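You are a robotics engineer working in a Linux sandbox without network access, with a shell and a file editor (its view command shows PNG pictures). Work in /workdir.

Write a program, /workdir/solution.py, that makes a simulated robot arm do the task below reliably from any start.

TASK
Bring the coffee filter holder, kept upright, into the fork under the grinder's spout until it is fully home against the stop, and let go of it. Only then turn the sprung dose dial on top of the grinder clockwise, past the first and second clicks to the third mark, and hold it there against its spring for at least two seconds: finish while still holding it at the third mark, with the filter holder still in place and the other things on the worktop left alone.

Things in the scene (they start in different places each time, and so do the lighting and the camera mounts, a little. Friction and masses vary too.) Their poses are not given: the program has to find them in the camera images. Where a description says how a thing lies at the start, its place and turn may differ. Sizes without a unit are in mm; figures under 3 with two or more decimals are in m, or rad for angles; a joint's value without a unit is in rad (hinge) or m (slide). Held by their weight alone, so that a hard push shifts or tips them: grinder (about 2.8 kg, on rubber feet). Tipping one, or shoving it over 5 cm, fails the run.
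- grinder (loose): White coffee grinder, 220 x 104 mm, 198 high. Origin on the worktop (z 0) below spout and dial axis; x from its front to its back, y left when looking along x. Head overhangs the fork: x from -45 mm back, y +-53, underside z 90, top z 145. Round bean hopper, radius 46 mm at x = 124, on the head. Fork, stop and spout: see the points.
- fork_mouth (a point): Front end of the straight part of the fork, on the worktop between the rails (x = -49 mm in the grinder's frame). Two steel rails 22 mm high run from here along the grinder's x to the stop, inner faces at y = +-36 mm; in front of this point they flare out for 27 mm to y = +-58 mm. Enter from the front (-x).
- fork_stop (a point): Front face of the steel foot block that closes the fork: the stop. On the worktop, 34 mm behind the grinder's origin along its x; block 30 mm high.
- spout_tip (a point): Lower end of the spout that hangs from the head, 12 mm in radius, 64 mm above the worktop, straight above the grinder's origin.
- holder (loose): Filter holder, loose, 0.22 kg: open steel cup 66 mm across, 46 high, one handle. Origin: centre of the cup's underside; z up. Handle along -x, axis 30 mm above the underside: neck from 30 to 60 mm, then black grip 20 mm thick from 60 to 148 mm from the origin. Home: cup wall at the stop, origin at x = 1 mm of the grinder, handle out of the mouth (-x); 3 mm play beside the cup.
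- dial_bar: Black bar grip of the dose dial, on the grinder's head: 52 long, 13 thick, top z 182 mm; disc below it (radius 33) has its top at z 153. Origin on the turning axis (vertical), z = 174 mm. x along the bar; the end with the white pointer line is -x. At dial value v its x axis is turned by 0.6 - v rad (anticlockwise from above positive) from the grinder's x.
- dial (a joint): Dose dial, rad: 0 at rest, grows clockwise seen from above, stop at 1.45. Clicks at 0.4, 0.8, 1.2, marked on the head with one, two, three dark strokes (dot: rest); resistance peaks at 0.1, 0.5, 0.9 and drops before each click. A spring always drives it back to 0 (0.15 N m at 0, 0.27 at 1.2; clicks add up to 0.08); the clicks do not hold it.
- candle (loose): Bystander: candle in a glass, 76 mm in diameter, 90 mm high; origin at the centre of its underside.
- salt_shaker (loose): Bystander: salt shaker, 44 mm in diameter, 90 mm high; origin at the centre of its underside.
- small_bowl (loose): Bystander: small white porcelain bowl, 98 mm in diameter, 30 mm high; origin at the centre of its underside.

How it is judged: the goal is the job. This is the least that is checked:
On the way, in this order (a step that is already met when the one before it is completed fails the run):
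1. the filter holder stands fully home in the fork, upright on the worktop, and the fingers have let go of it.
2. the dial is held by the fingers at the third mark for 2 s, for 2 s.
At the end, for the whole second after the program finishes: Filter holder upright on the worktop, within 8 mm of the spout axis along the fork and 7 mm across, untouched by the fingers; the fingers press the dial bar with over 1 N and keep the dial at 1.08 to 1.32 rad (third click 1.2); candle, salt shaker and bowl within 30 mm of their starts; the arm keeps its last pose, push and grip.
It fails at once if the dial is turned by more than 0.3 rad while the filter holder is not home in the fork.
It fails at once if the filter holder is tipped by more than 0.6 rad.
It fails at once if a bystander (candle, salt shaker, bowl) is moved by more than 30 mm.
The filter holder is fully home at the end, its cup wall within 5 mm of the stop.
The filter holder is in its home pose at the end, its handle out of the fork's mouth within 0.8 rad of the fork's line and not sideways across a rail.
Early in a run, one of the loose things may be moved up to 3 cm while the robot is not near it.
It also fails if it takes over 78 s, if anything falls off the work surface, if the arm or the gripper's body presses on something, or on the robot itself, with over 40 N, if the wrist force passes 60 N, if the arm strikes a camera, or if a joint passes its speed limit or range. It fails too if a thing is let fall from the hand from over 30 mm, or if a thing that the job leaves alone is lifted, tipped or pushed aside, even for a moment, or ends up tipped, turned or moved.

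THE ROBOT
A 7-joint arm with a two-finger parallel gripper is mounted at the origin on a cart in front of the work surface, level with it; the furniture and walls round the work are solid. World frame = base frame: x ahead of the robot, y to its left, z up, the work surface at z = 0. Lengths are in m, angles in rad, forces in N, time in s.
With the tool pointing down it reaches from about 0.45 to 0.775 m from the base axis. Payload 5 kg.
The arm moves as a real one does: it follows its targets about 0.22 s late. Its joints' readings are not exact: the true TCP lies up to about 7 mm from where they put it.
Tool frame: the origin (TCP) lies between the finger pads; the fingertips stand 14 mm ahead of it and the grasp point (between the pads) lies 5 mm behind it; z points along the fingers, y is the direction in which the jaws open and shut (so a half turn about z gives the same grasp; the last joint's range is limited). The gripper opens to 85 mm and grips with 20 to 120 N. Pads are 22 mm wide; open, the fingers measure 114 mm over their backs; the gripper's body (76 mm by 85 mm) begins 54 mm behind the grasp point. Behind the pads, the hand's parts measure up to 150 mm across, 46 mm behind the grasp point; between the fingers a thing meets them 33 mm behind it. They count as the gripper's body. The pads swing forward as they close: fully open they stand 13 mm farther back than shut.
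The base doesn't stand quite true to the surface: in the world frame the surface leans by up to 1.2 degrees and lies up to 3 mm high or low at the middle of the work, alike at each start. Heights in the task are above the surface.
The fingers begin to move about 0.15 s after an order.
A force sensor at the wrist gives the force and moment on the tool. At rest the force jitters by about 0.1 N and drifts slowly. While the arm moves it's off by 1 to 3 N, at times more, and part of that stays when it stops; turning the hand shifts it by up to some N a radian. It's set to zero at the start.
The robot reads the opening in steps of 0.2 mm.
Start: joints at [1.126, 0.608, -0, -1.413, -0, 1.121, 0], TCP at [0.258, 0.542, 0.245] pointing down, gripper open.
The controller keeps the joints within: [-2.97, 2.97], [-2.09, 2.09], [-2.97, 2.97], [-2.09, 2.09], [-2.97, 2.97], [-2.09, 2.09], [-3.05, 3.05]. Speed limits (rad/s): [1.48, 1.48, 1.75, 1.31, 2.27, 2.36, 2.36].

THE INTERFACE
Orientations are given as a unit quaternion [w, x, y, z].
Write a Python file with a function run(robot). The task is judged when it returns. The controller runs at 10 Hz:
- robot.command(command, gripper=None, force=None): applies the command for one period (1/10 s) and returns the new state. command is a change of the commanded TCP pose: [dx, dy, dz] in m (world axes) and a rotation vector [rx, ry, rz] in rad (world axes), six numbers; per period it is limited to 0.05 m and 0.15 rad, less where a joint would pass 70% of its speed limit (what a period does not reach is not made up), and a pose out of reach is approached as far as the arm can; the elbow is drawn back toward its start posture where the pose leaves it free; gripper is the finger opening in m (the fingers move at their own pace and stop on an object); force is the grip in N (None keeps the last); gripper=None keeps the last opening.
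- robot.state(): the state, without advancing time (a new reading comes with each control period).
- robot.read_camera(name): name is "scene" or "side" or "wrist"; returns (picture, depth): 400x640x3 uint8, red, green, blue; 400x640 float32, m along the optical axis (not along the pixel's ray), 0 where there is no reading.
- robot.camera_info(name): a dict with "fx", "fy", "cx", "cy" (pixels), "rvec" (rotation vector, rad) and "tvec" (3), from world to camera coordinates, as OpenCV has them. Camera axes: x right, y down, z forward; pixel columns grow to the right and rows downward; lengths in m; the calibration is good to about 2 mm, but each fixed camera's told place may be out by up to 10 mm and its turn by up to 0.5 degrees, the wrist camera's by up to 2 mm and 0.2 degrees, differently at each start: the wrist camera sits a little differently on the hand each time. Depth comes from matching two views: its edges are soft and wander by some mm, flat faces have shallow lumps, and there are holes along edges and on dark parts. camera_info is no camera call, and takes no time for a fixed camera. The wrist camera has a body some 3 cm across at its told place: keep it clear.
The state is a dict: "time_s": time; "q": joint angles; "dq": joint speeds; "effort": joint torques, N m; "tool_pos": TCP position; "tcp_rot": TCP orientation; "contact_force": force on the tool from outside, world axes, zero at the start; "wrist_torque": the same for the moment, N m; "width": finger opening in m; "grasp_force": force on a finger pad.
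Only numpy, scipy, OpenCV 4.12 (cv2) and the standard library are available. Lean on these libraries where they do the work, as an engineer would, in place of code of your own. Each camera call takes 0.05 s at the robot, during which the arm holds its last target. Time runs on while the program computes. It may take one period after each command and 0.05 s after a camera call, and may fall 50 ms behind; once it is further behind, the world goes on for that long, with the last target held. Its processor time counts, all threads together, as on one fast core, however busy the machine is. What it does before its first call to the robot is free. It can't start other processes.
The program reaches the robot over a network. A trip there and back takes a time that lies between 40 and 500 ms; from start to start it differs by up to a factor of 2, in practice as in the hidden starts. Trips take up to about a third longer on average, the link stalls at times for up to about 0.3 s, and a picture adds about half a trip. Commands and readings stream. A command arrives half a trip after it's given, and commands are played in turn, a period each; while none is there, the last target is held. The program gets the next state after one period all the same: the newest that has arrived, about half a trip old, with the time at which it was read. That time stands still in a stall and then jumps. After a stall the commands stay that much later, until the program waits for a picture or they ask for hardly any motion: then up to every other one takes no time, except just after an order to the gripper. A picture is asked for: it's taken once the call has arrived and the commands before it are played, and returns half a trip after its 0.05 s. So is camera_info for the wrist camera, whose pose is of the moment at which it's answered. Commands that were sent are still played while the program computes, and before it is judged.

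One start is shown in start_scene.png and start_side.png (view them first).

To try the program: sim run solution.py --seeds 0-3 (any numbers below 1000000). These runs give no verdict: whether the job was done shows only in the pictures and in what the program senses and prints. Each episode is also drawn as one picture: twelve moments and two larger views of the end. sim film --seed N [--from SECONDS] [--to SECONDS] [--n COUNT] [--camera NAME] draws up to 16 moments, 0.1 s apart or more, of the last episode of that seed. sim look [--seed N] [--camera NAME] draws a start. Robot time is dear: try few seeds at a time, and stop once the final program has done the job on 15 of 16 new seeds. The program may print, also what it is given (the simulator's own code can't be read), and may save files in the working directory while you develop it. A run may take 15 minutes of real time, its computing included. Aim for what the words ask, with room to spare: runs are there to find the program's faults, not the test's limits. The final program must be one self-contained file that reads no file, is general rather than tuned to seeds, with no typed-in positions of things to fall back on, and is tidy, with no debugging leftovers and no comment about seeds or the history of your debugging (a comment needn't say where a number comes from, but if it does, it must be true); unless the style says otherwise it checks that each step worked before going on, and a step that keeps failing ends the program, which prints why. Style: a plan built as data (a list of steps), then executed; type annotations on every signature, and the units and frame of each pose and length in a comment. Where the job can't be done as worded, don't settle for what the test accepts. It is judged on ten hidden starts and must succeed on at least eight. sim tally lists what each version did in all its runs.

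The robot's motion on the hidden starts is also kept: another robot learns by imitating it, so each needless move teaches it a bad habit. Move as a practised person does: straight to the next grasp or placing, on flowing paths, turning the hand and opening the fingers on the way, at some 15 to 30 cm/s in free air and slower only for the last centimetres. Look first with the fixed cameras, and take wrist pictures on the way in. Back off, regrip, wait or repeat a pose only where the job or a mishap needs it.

View /workdir/start_scene.png

View /workdir/start_side.png

```bash
cd /workdir; ls -la; sim --help; sim run --help; sim film --help; sim look --help; python3 -V; nproc
```

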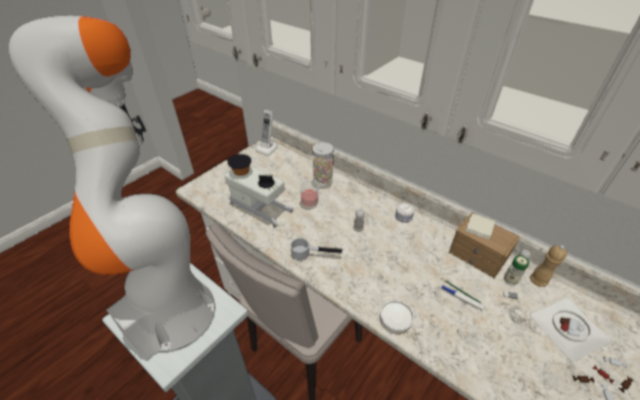

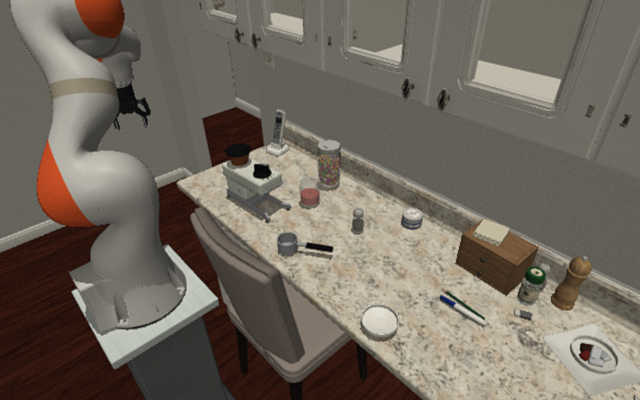

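```text
total 696
drwxr-xr-x  3 agent agent   4096 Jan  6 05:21 .
drwxr-xr-x 23 root  root    4096 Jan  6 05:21 ..
drwxr-xr-x  2 agent agent   4096 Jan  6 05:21 pics
-rw-r--r--  1 agent agent 273017 Jan  1  1970 start_scene.png
-rw-r--r--  1 agent agent 421926 Jan  1  1970 start_side.png
usage: sim [-h] {run,look,film,tally} ...

positional arguments:
  {run,look,film,tally}

options:
  -h, --help            show this help message and exit
usage: sim run [-h] [--seeds SEEDS] [--film] program

positional arguments:
  program

options:
  -h, --help     show this help message and exit
  --seeds SEEDS
  --film
usage: sim film [-h] [--seed SEED] [--from START] [--to STOP] [--n N]
                [--camera CAMERA]

options:
  -h, --help       show this help message and exit
  --seed SEED
  --from START
  --to STOP
  --n N
  --camera CAMERA
usage: sim look [-h] [--seed SEED] [--camera CAMERA]

options:
  -h, --help       show this help message and exit
  --seed SEED
  --camera CAMERA
Python 3.13.15
4
```

```bash
cd /workdir; mkdir -p data; cat > grab.py <<'E'
import numpy as np, pickle, time, os, glob
def run(robot):
    d={'state':robot.state()}
    for n in ('scene','side','wrist'):
        d[n]=(robot.read_camera(n),robot.camera_info(n))
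        print(n,d[n][1],robot.state()['time_s'])
    print(d['state'])
    k=len(glob.glob('/workdir/data/start*.pkl'))
    pickle.dump(d,open(f'/workdir/data/start{k}_{os.getpid()}.pkl','wb'))
E
sim run grab.py --seeds 0-5; ls data pics
```

```text
seed 0: ran (2.07 s)
  peaks (forces smoothed over 0.04 s; joint_speed as a share of its limit): {'wrist_N': 0.03, 'joint_speed': 0.0}
  printed:
    scene {'fx': 373.2327575677801, 'fy': 373.2327575677801, 'cx': 321.4795833528152, 'cy': 205.84214610913193, 'rvec': array([ 2.11276238, -1.08198231,  0.42795716]), 'tvec': array([-0.44573422,  0.34532827,  1.14686625])} 0.1583
    side {'fx': 410.34143109008977, 'fy': 410.34143109008977, 'cx': 320.2166125897648, 'cy': 201.1457096132637, 'rvec': array([ 2.07246844, -0.83541039,  0.39083108]), 'tvec': array([-0.50584909,  0.27276827,  1.16935864])} 0.3833
    wrist {'fx': 357.4612359431471, 'fy': 357.4612359431471, 'cx': 319.3057625519891, 'cy': 194.79202681518072, 'rvec': array([-2.80234775,  0.6331725 ,  0.08770252]), 'tvec': array([0.01258172, 0.54147403, 0.54101334])} 0.7
    {'time_s': 0.0, 'q': array([ 1.12598309e+00,  6.07790768e-01,  3.23506352e-05, -1.41319323e+00,
           -7.82791905e-08,  1.12055760e+00,  3.17826887e-05]), 'dq': array([-8.41659241e-04, -2.65857989e-04, -9.41382708e-04,  1.09427153e-05,
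            2.38252640e-04,  1.60660009e-03,  7.21716747e-06]), 'effort': array([-2.11458505e-01, -5.82410099e+01, -5.26644813e-01,  2.38964171e+01,
           -6.46844784e-01,  2.33865601e-03,  1.50533757e-02]), 'tool_pos': array([0.25815901, 0.54162596, 0.24532907]), 'tcp_rot': array([-2.14057948e-05,  8.45663641e-01,  5.33716222e-01,  1.66746490e-05]), 'contact_force': array([0., 0., 0.]), 'wrist_torque': array([-0.00351403, -0.00227301, -0.00528566]), 'grasp_force': 0.0, 'width': 0.085462}
seed 1: ran (1.9 s)
  peaks (forces smoothed over 0.04 s; joint_speed as a share of its limit): {'wrist_N': 0.03, 'joint_speed': 0.0}
  printed:
    scene {'fx': 373.2327575677801, 'fy': 373.2327575677801, 'cx': 321.4795833528152, 'cy': 205.84214610913193, 'rvec': array([ 2.12151774, -1.05139652,  0.45086667]), 'tvec': array([-0.45588442,  0.36073702,  1.12142772])} 0.125
    side {'fx': 410.34143109008977, 'fy': 410.34143109008977, 'cx': 320.2166125897648, 'cy': 201.1457096132637, 'rvec': array([ 2.11196815, -0.83166832,  0.38958934]), 'tvec': array([-0.52139233,  0.25256285,  1.17956629])} 0.2833
    wrist {'fx': 357.4612359431471, 'fy': 357.4612359431471, 'cx': 319.3057625519891, 'cy': 194.79202681518072, 'rvec': array([-2.80234791,  0.63317254,  0.08770238]), 'tvec': array([0.01258102, 0.54147269, 0.54101872])} 0.5583
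    {'time_s': 0.0, 'q': array([ 1.12600353e+00,  6.07809504e-01,  3.84078499e-06, -1.41321358e+00,
            5.69667182e-06,  1.12061168e+00, -8.62477674e-06]), 'dq': array([-7.19215932e-04,  4.51041741e-05,  6.56128061e-04,  7.35311323e-04,
            3.43358801e-04,  9.71023725e-04,  2.47105927e-04]), 'effort': array([-2.09273708e-01, -5.82247529e+01, -5.18829497e-01,  2.39157692e+01,
           -6.32363285e-01,  8.58246991e-03,  1.47988353e-02]), 'tool_pos': array([0.25814937, 0.54160073, 0.2453105 ]), 'tcp_rot': array([ 8.14029821e-06,  8.45654318e-01,  5.33730993e-01, -1.97575832e-05]), 'contact_force': array([0., 0., 0.]), 'wrist_torque': array([ 0.00521595, -0.01193385,  0.00353075]), 'grasp_force': 0.0, 'width': 0.085462}
seed 2: ran (1.91 s)
  peaks (forces smoothed over 0.04 s; joint_speed as a share of its limit): {'wrist_N': 0.03, 'joint_speed': 0.0}
  printed:
    scene {'fx': 373.2327575677801, 'fy': 373.2327575677801, 'cx': 321.4795833528152, 'cy': 205.84214610913193, 'rvec': array([ 2.13213609, -1.04972307,  0.44933592]), 'tvec': array([-0.45605679,  0.33321635,  1.14970234])} 0.2167
    side {'fx': 410.34143109008977, 'fy': 410.34143109008977, 'cx': 320.2166125897648, 'cy': 201.1457096132637, 'rvec': array([ 2.07233457, -0.8053462 ,  0.38943523]), 'tvec': array([-0.5107326 ,  0.30187879,  1.17067375])} 0.35
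    wrist {'fx': 357.4612359431471, 'fy': 357.4612359431471, 'cx': 319.3057625519891, 'cy': 194.79202681518072, 'rvec': array([-2.80234774,  0.63317234,  0.08770251]), 'tvec': array([0.01257824, 0.5414642 , 0.54102426])} 0.575
    {'time_s': 0.0, 'q': array([ 1.12603105e+00,  6.07810203e-01,  1.69890200e-05, -1.41319514e+00,
           -1.65450325e-05,  1.12062808e+00,  4.99938854e-06]), 'dq': array([ 5.17628992e-04,  3.79186388e-04,  2.53867687e-04, -5.99492913e-04,
            2.39993833e-04,  5.43782263e-04, -1.17241883e-05]), 'effort': array([-2.11751787e-01, -5.82396749e+01, -5.43126818e-01,  2.38962398e+01,
           -6.42391015e-01,  3.44199315e-03, -2.53110332e-03]), 'tool_pos': array([0.2581346 , 0.54161188, 0.24531673]), 'tcp_rot': array([ 1.30751372e-05,  8.45645148e-01,  5.33745523e-01, -1.58494700e-05]), 'contact_force': array([0., 0., 0.]), 'wrist_torque': array([ 0.00131362,  0.00685323, -0.00373253]), 'grasp_force': 0.0, 'width': 0.085462}
seed 3: ran (1.82 s)
  peaks (forces smoothed over 0.04 s; joint_speed as a share of its limit): {'wrist_N': 0.03, 'joint_speed': 0.0}
  printed:
    scene {'fx': 373.2327575677801, 'fy': 373.2327575677801, 'cx': 321.4795833528152, 'cy': 205.84214610913193, 'rvec': array([ 2.15351098, -1.00137962,  0.45909426]), 'tvec': array([-0.4552309 ,  0.33343671,  1.14417652])} 0.1167
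    side {'fx': 410.34143109008977, 'fy': 410.34143109008977, 'cx': 320.2166125897648, 'cy': 201.1457096132637, 'rvec': array([ 2.10839232, -0.77450138,  0.42435742]), 'tvec': array([-0.52267723,  0.24711829,  1.17967841])} 0.2667
    wrist {'fx': 357.4612359431471, 'fy': 357.4612359431471, 'cx': 319.3057625519891, 'cy': 194.79202681518072, 'rvec': array([-2.80234778,  0.63317262,  0.08770237]), 'tvec': array([0.0125805 , 0.54147077, 0.54101589])} 0.4917
    {'time_s': 0.0, 'q': array([ 1.12601122e+00,  6.07806525e-01, -3.42952015e-06, -1.41319746e+00,
            3.32110416e-05,  1.12060091e+00,  1.14457092e-05]), 'dq': array([ 8.05573340e-05,  5.44442276e-04, -4.13165961e-04, -4.04537487e-04,
           -1.65673178e-04, -1.74025891e-04, -1.20917699e-04]), 'effort': array([-1.95246729e-01, -5.82327327e+01, -5.34639235e-01,  2.38813931e+01,
           -6.42813666e-01,  1.28779442e-02,  1.81917336e-02]), 'tool_pos': array([0.25814714, 0.54161378, 0.2453181 ]), 'tcp_rot': array([-8.54983187e-06,  8.45662410e-01,  5.33718172e-01, -1.26308356e-05]), 'contact_force': array([0., 0., 0.]), 'wrist_torque': array([-0.00347144, -0.00482593, -0.00737968]), 'grasp_force': 0.0, 'width': 0.085462}
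seed 4: ran (1.82 s)
  peaks (forces smoothed over 0.04 s; joint_speed as a share of its limit): {'wrist_N': 0.03, 'joint_speed': 0.0}
  printed:
    scene {'fx': 373.2327575677801, 'fy': 373.2327575677801, 'cx': 321.4795833528152, 'cy': 205.84214610913193, 'rvec': array([ 2.14889619, -1.0643989 ,  0.44664909]), 'tvec': array([-0.45560162,  0.34310599,  1.14768041])} 0.1083
    side {'fx': 410.34143109008977, 'fy': 410.34143109008977, 'cx': 320.2166125897648, 'cy': 201.1457096132637, 'rvec': array([ 2.09745077, -0.80514229,  0.42002997]), 'tvec': array([-0.52978031,  0.26856296,  1.17424058])} 0.2667
    wrist {'fx': 357.4612359431471, 'fy': 357.4612359431471, 'cx': 319.3057625519891, 'cy': 194.79202681518072, 'rvec': array([-2.80234782,  0.63317263,  0.08770233]), 'tvec': array([0.01258175, 0.54147501, 0.54101954])} 0.475
    {'time_s': 0.0, 'q': array([ 1.12600835e+00,  6.07810364e-01,  1.12162108e-05, -1.41318107e+00,
            9.96111304e-06,  1.12059951e+00, -3.29171774e-05]), 'dq': array([-0.00024643, -0.00029091, -0.00063233,  0.00020842,  0.00015547,
            0.00016772, -0.00012309]), 'effort': array([-2.05917693e-01, -5.82528318e+01, -5.40580058e-01,  2.38992211e+01,
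           -6.50209162e-01,  2.48439580e-02, -6.46935127e-03]), 'tool_pos': array([0.25814994, 0.54162074, 0.2453217 ]), 'tcp_rot': array([-6.95699324e-06,  8.45645429e-01,  5.33745077e-01, -3.37943279e-06]), 'contact_force': array([0., 0., 0.]), 'wrist_torque': array([ 0.01370715, -0.00984505,  0.01471991]), 'grasp_force': 0.0, 'width': 0.085462}
seed 5: ran (2.1 s)
  peaks (forces smoothed over 0.04 s; joint_speed as a share of its limit): {'wrist_N': 0.03, 'joint_speed': 0.0}
  printed:
    scene {'fx': 373.2327575677801, 'fy': 373.2327575677801, 'cx': 321.4795833528152, 'cy': 205.84214610913193, 'rvec': array([ 2.10322131, -1.06793484,  0.45812926]), 'tvec': array([-0.44672984,  0.37855171,  1.11466628])} 0.1167
    side {'fx': 410.34143109008977, 'fy': 410.34143109008977, 'cx': 320.2166125897648, 'cy': 201.1457096132637, 'rvec': array([ 2.08896747, -0.78628368,  0.37087471]), 'tvec': array([-0.49819524,  0.27412898,  1.18295133])} 0.4917
    wrist {'fx': 357.4612359431471, 'fy': 357.4612359431471, 'cx': 319.3057625519891, 'cy': 194.79202681518072, 'rvec': array([-2.80234788,  0.63317276,  0.08770259]), 'tvec': array([0.01257868, 0.54146498, 0.54102055])} 0.7583
    {'time_s': 0.0, 'q': array([ 1.12601276e+00,  6.07788687e-01,  5.90053878e-06, -1.41322863e+00,
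            1.38446231e-05,  1.12057383e+00, -3.91089649e-05]), 'dq': array([-4.15030611e-04, -6.61308847e-04,  6.69809452e-06, -2.11017561e-06,
            2.03408703e-04, -7.20612993e-04, -6.08558244e-04]), 'effort': array([-1.99136953e-01, -5.82567803e+01, -5.25680291e-01,  2.38739101e+01,
           -6.53142770e-01, -5.95397978e-04,  2.16875977e-02]), 'tool_pos': array([0.25814414, 0.54161017, 0.24531757]), 'tcp_rot': array([-7.09744416e-06,  8.45644215e-01,  5.33747001e-01, -3.58845965e-06]), 'contact_force': array([0., 0., 0.]), 'wrist_torque': array([-0.00115841,  0.0031007 ,  0.00497046]), 'grasp_force': 0.0, 'width': 0.085462}
6 run
data:
start0_863.pkl
start1_862.pkl
start2_860.pkl
start3_865.pkl
start4_897.pkl
start5_900.pkl

pics:
```

```bash
cd /workdir; cat > viz.py <<'E'
import numpy as np, pickle, glob, cv2
def cloud(dep,ci):
    v,u=np.mgrid[:400,:640]
    pc=np.dstack([(u-ci['cx'])/ci['fx']*dep,(v-ci['cy'])/ci['fy']*dep,dep])
    R=cv2.Rodrigues(np.array(ci['rvec']))[0]
    return (pc-ci['tvec'])@R
if __name__=='__main__':
  rows=[];rows2=[]
  for f in sorted(glob.glob('data/start*.pkl')):
    d=pickle.load(open(f,'rb'))
    r=[]
    for n in('scene','side'):
        (im,dep),ci=d[n]
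        R=cv2.Rodrigues(np.array(ci['rvec']))[0]; print(n,-R.T@ci['tvec'])
        P=cloud(dep,ci)
        h=cv2.applyColorMap(np.clip((P[...,2]+.02)/.22*255,0,255).astype(np.uint8),cv2.COLORMAP_TURBO);h[dep==0]=0
        r+=[cv2.resize(x[110:350,170:470],None,fx=1.6,fy=1.6) for x in (im[...,::-1],h)]
    rows.append(np.hstack(r))
  cv2.imwrite('a.png',np.vstack(rows[:3]));cv2.imwrite('b.png',np.vstack(rows[3:6]))
  (im,dep),ci=d['wrist'];cv2.imwrite('w.png',im[...,::-1])
  R=cv2.Rodrigues(np.array(ci['rvec']))[0]
  from scipy.spatial.transform import Rotation as Ro
  s=d['state'];Rt=Ro.from_quat(s['tcp_rot'],scalar_first=True).as_matrix()
  print(Rt, Rt.T@(-R.T@ci['tvec']-s['tool_pos']), Rt.T@R.T)
E
python3 viz.py
```

View /workdir/a.png

View /workdir/b.png

View /workdir/w.png

```text
scene [-0.18840899 -0.71707671  1.03819948]
side [-0.14949224 -0.92733473  0.91847833]
scene [-0.17547797 -0.71307755  1.02775961]
side [-0.13128226 -0.92404211  0.92516254]
scene [-0.1933719  -0.7326245   1.02912655]
side [-0.14911884 -0.92873523  0.90160963]
scene [-0.19929063 -0.72967852  1.03377411]
side [-0.12512206 -0.92665152  0.92093271]
scene [-0.18225854 -0.70740572  1.05300706]
side [-0.14244568 -0.92414541  0.92590425]
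scene [-0.18456337 -0.70243868  1.0285262 ]
side [-0.12259896 -0.93468733  0.91326236]
[[ 4.30228278e-01  9.02720128e-01 -1.36455994e-05]
 [ 9.02720128e-01 -4.30228278e-01  8.17316604e-06]
 [ 1.50735878e-06 -1.58344844e-05 -1.00000000e+00]] [ 0.067711   -0.01268767 -0.12894118] [[ 2.84318078e-04 -9.62667117e-01 -2.70687904e-01]
 [ 9.99999929e-01  3.40875362e-04 -1.61926130e-04]
 [ 2.48151798e-04 -2.70687838e-01  9.62667145e-01]]
```

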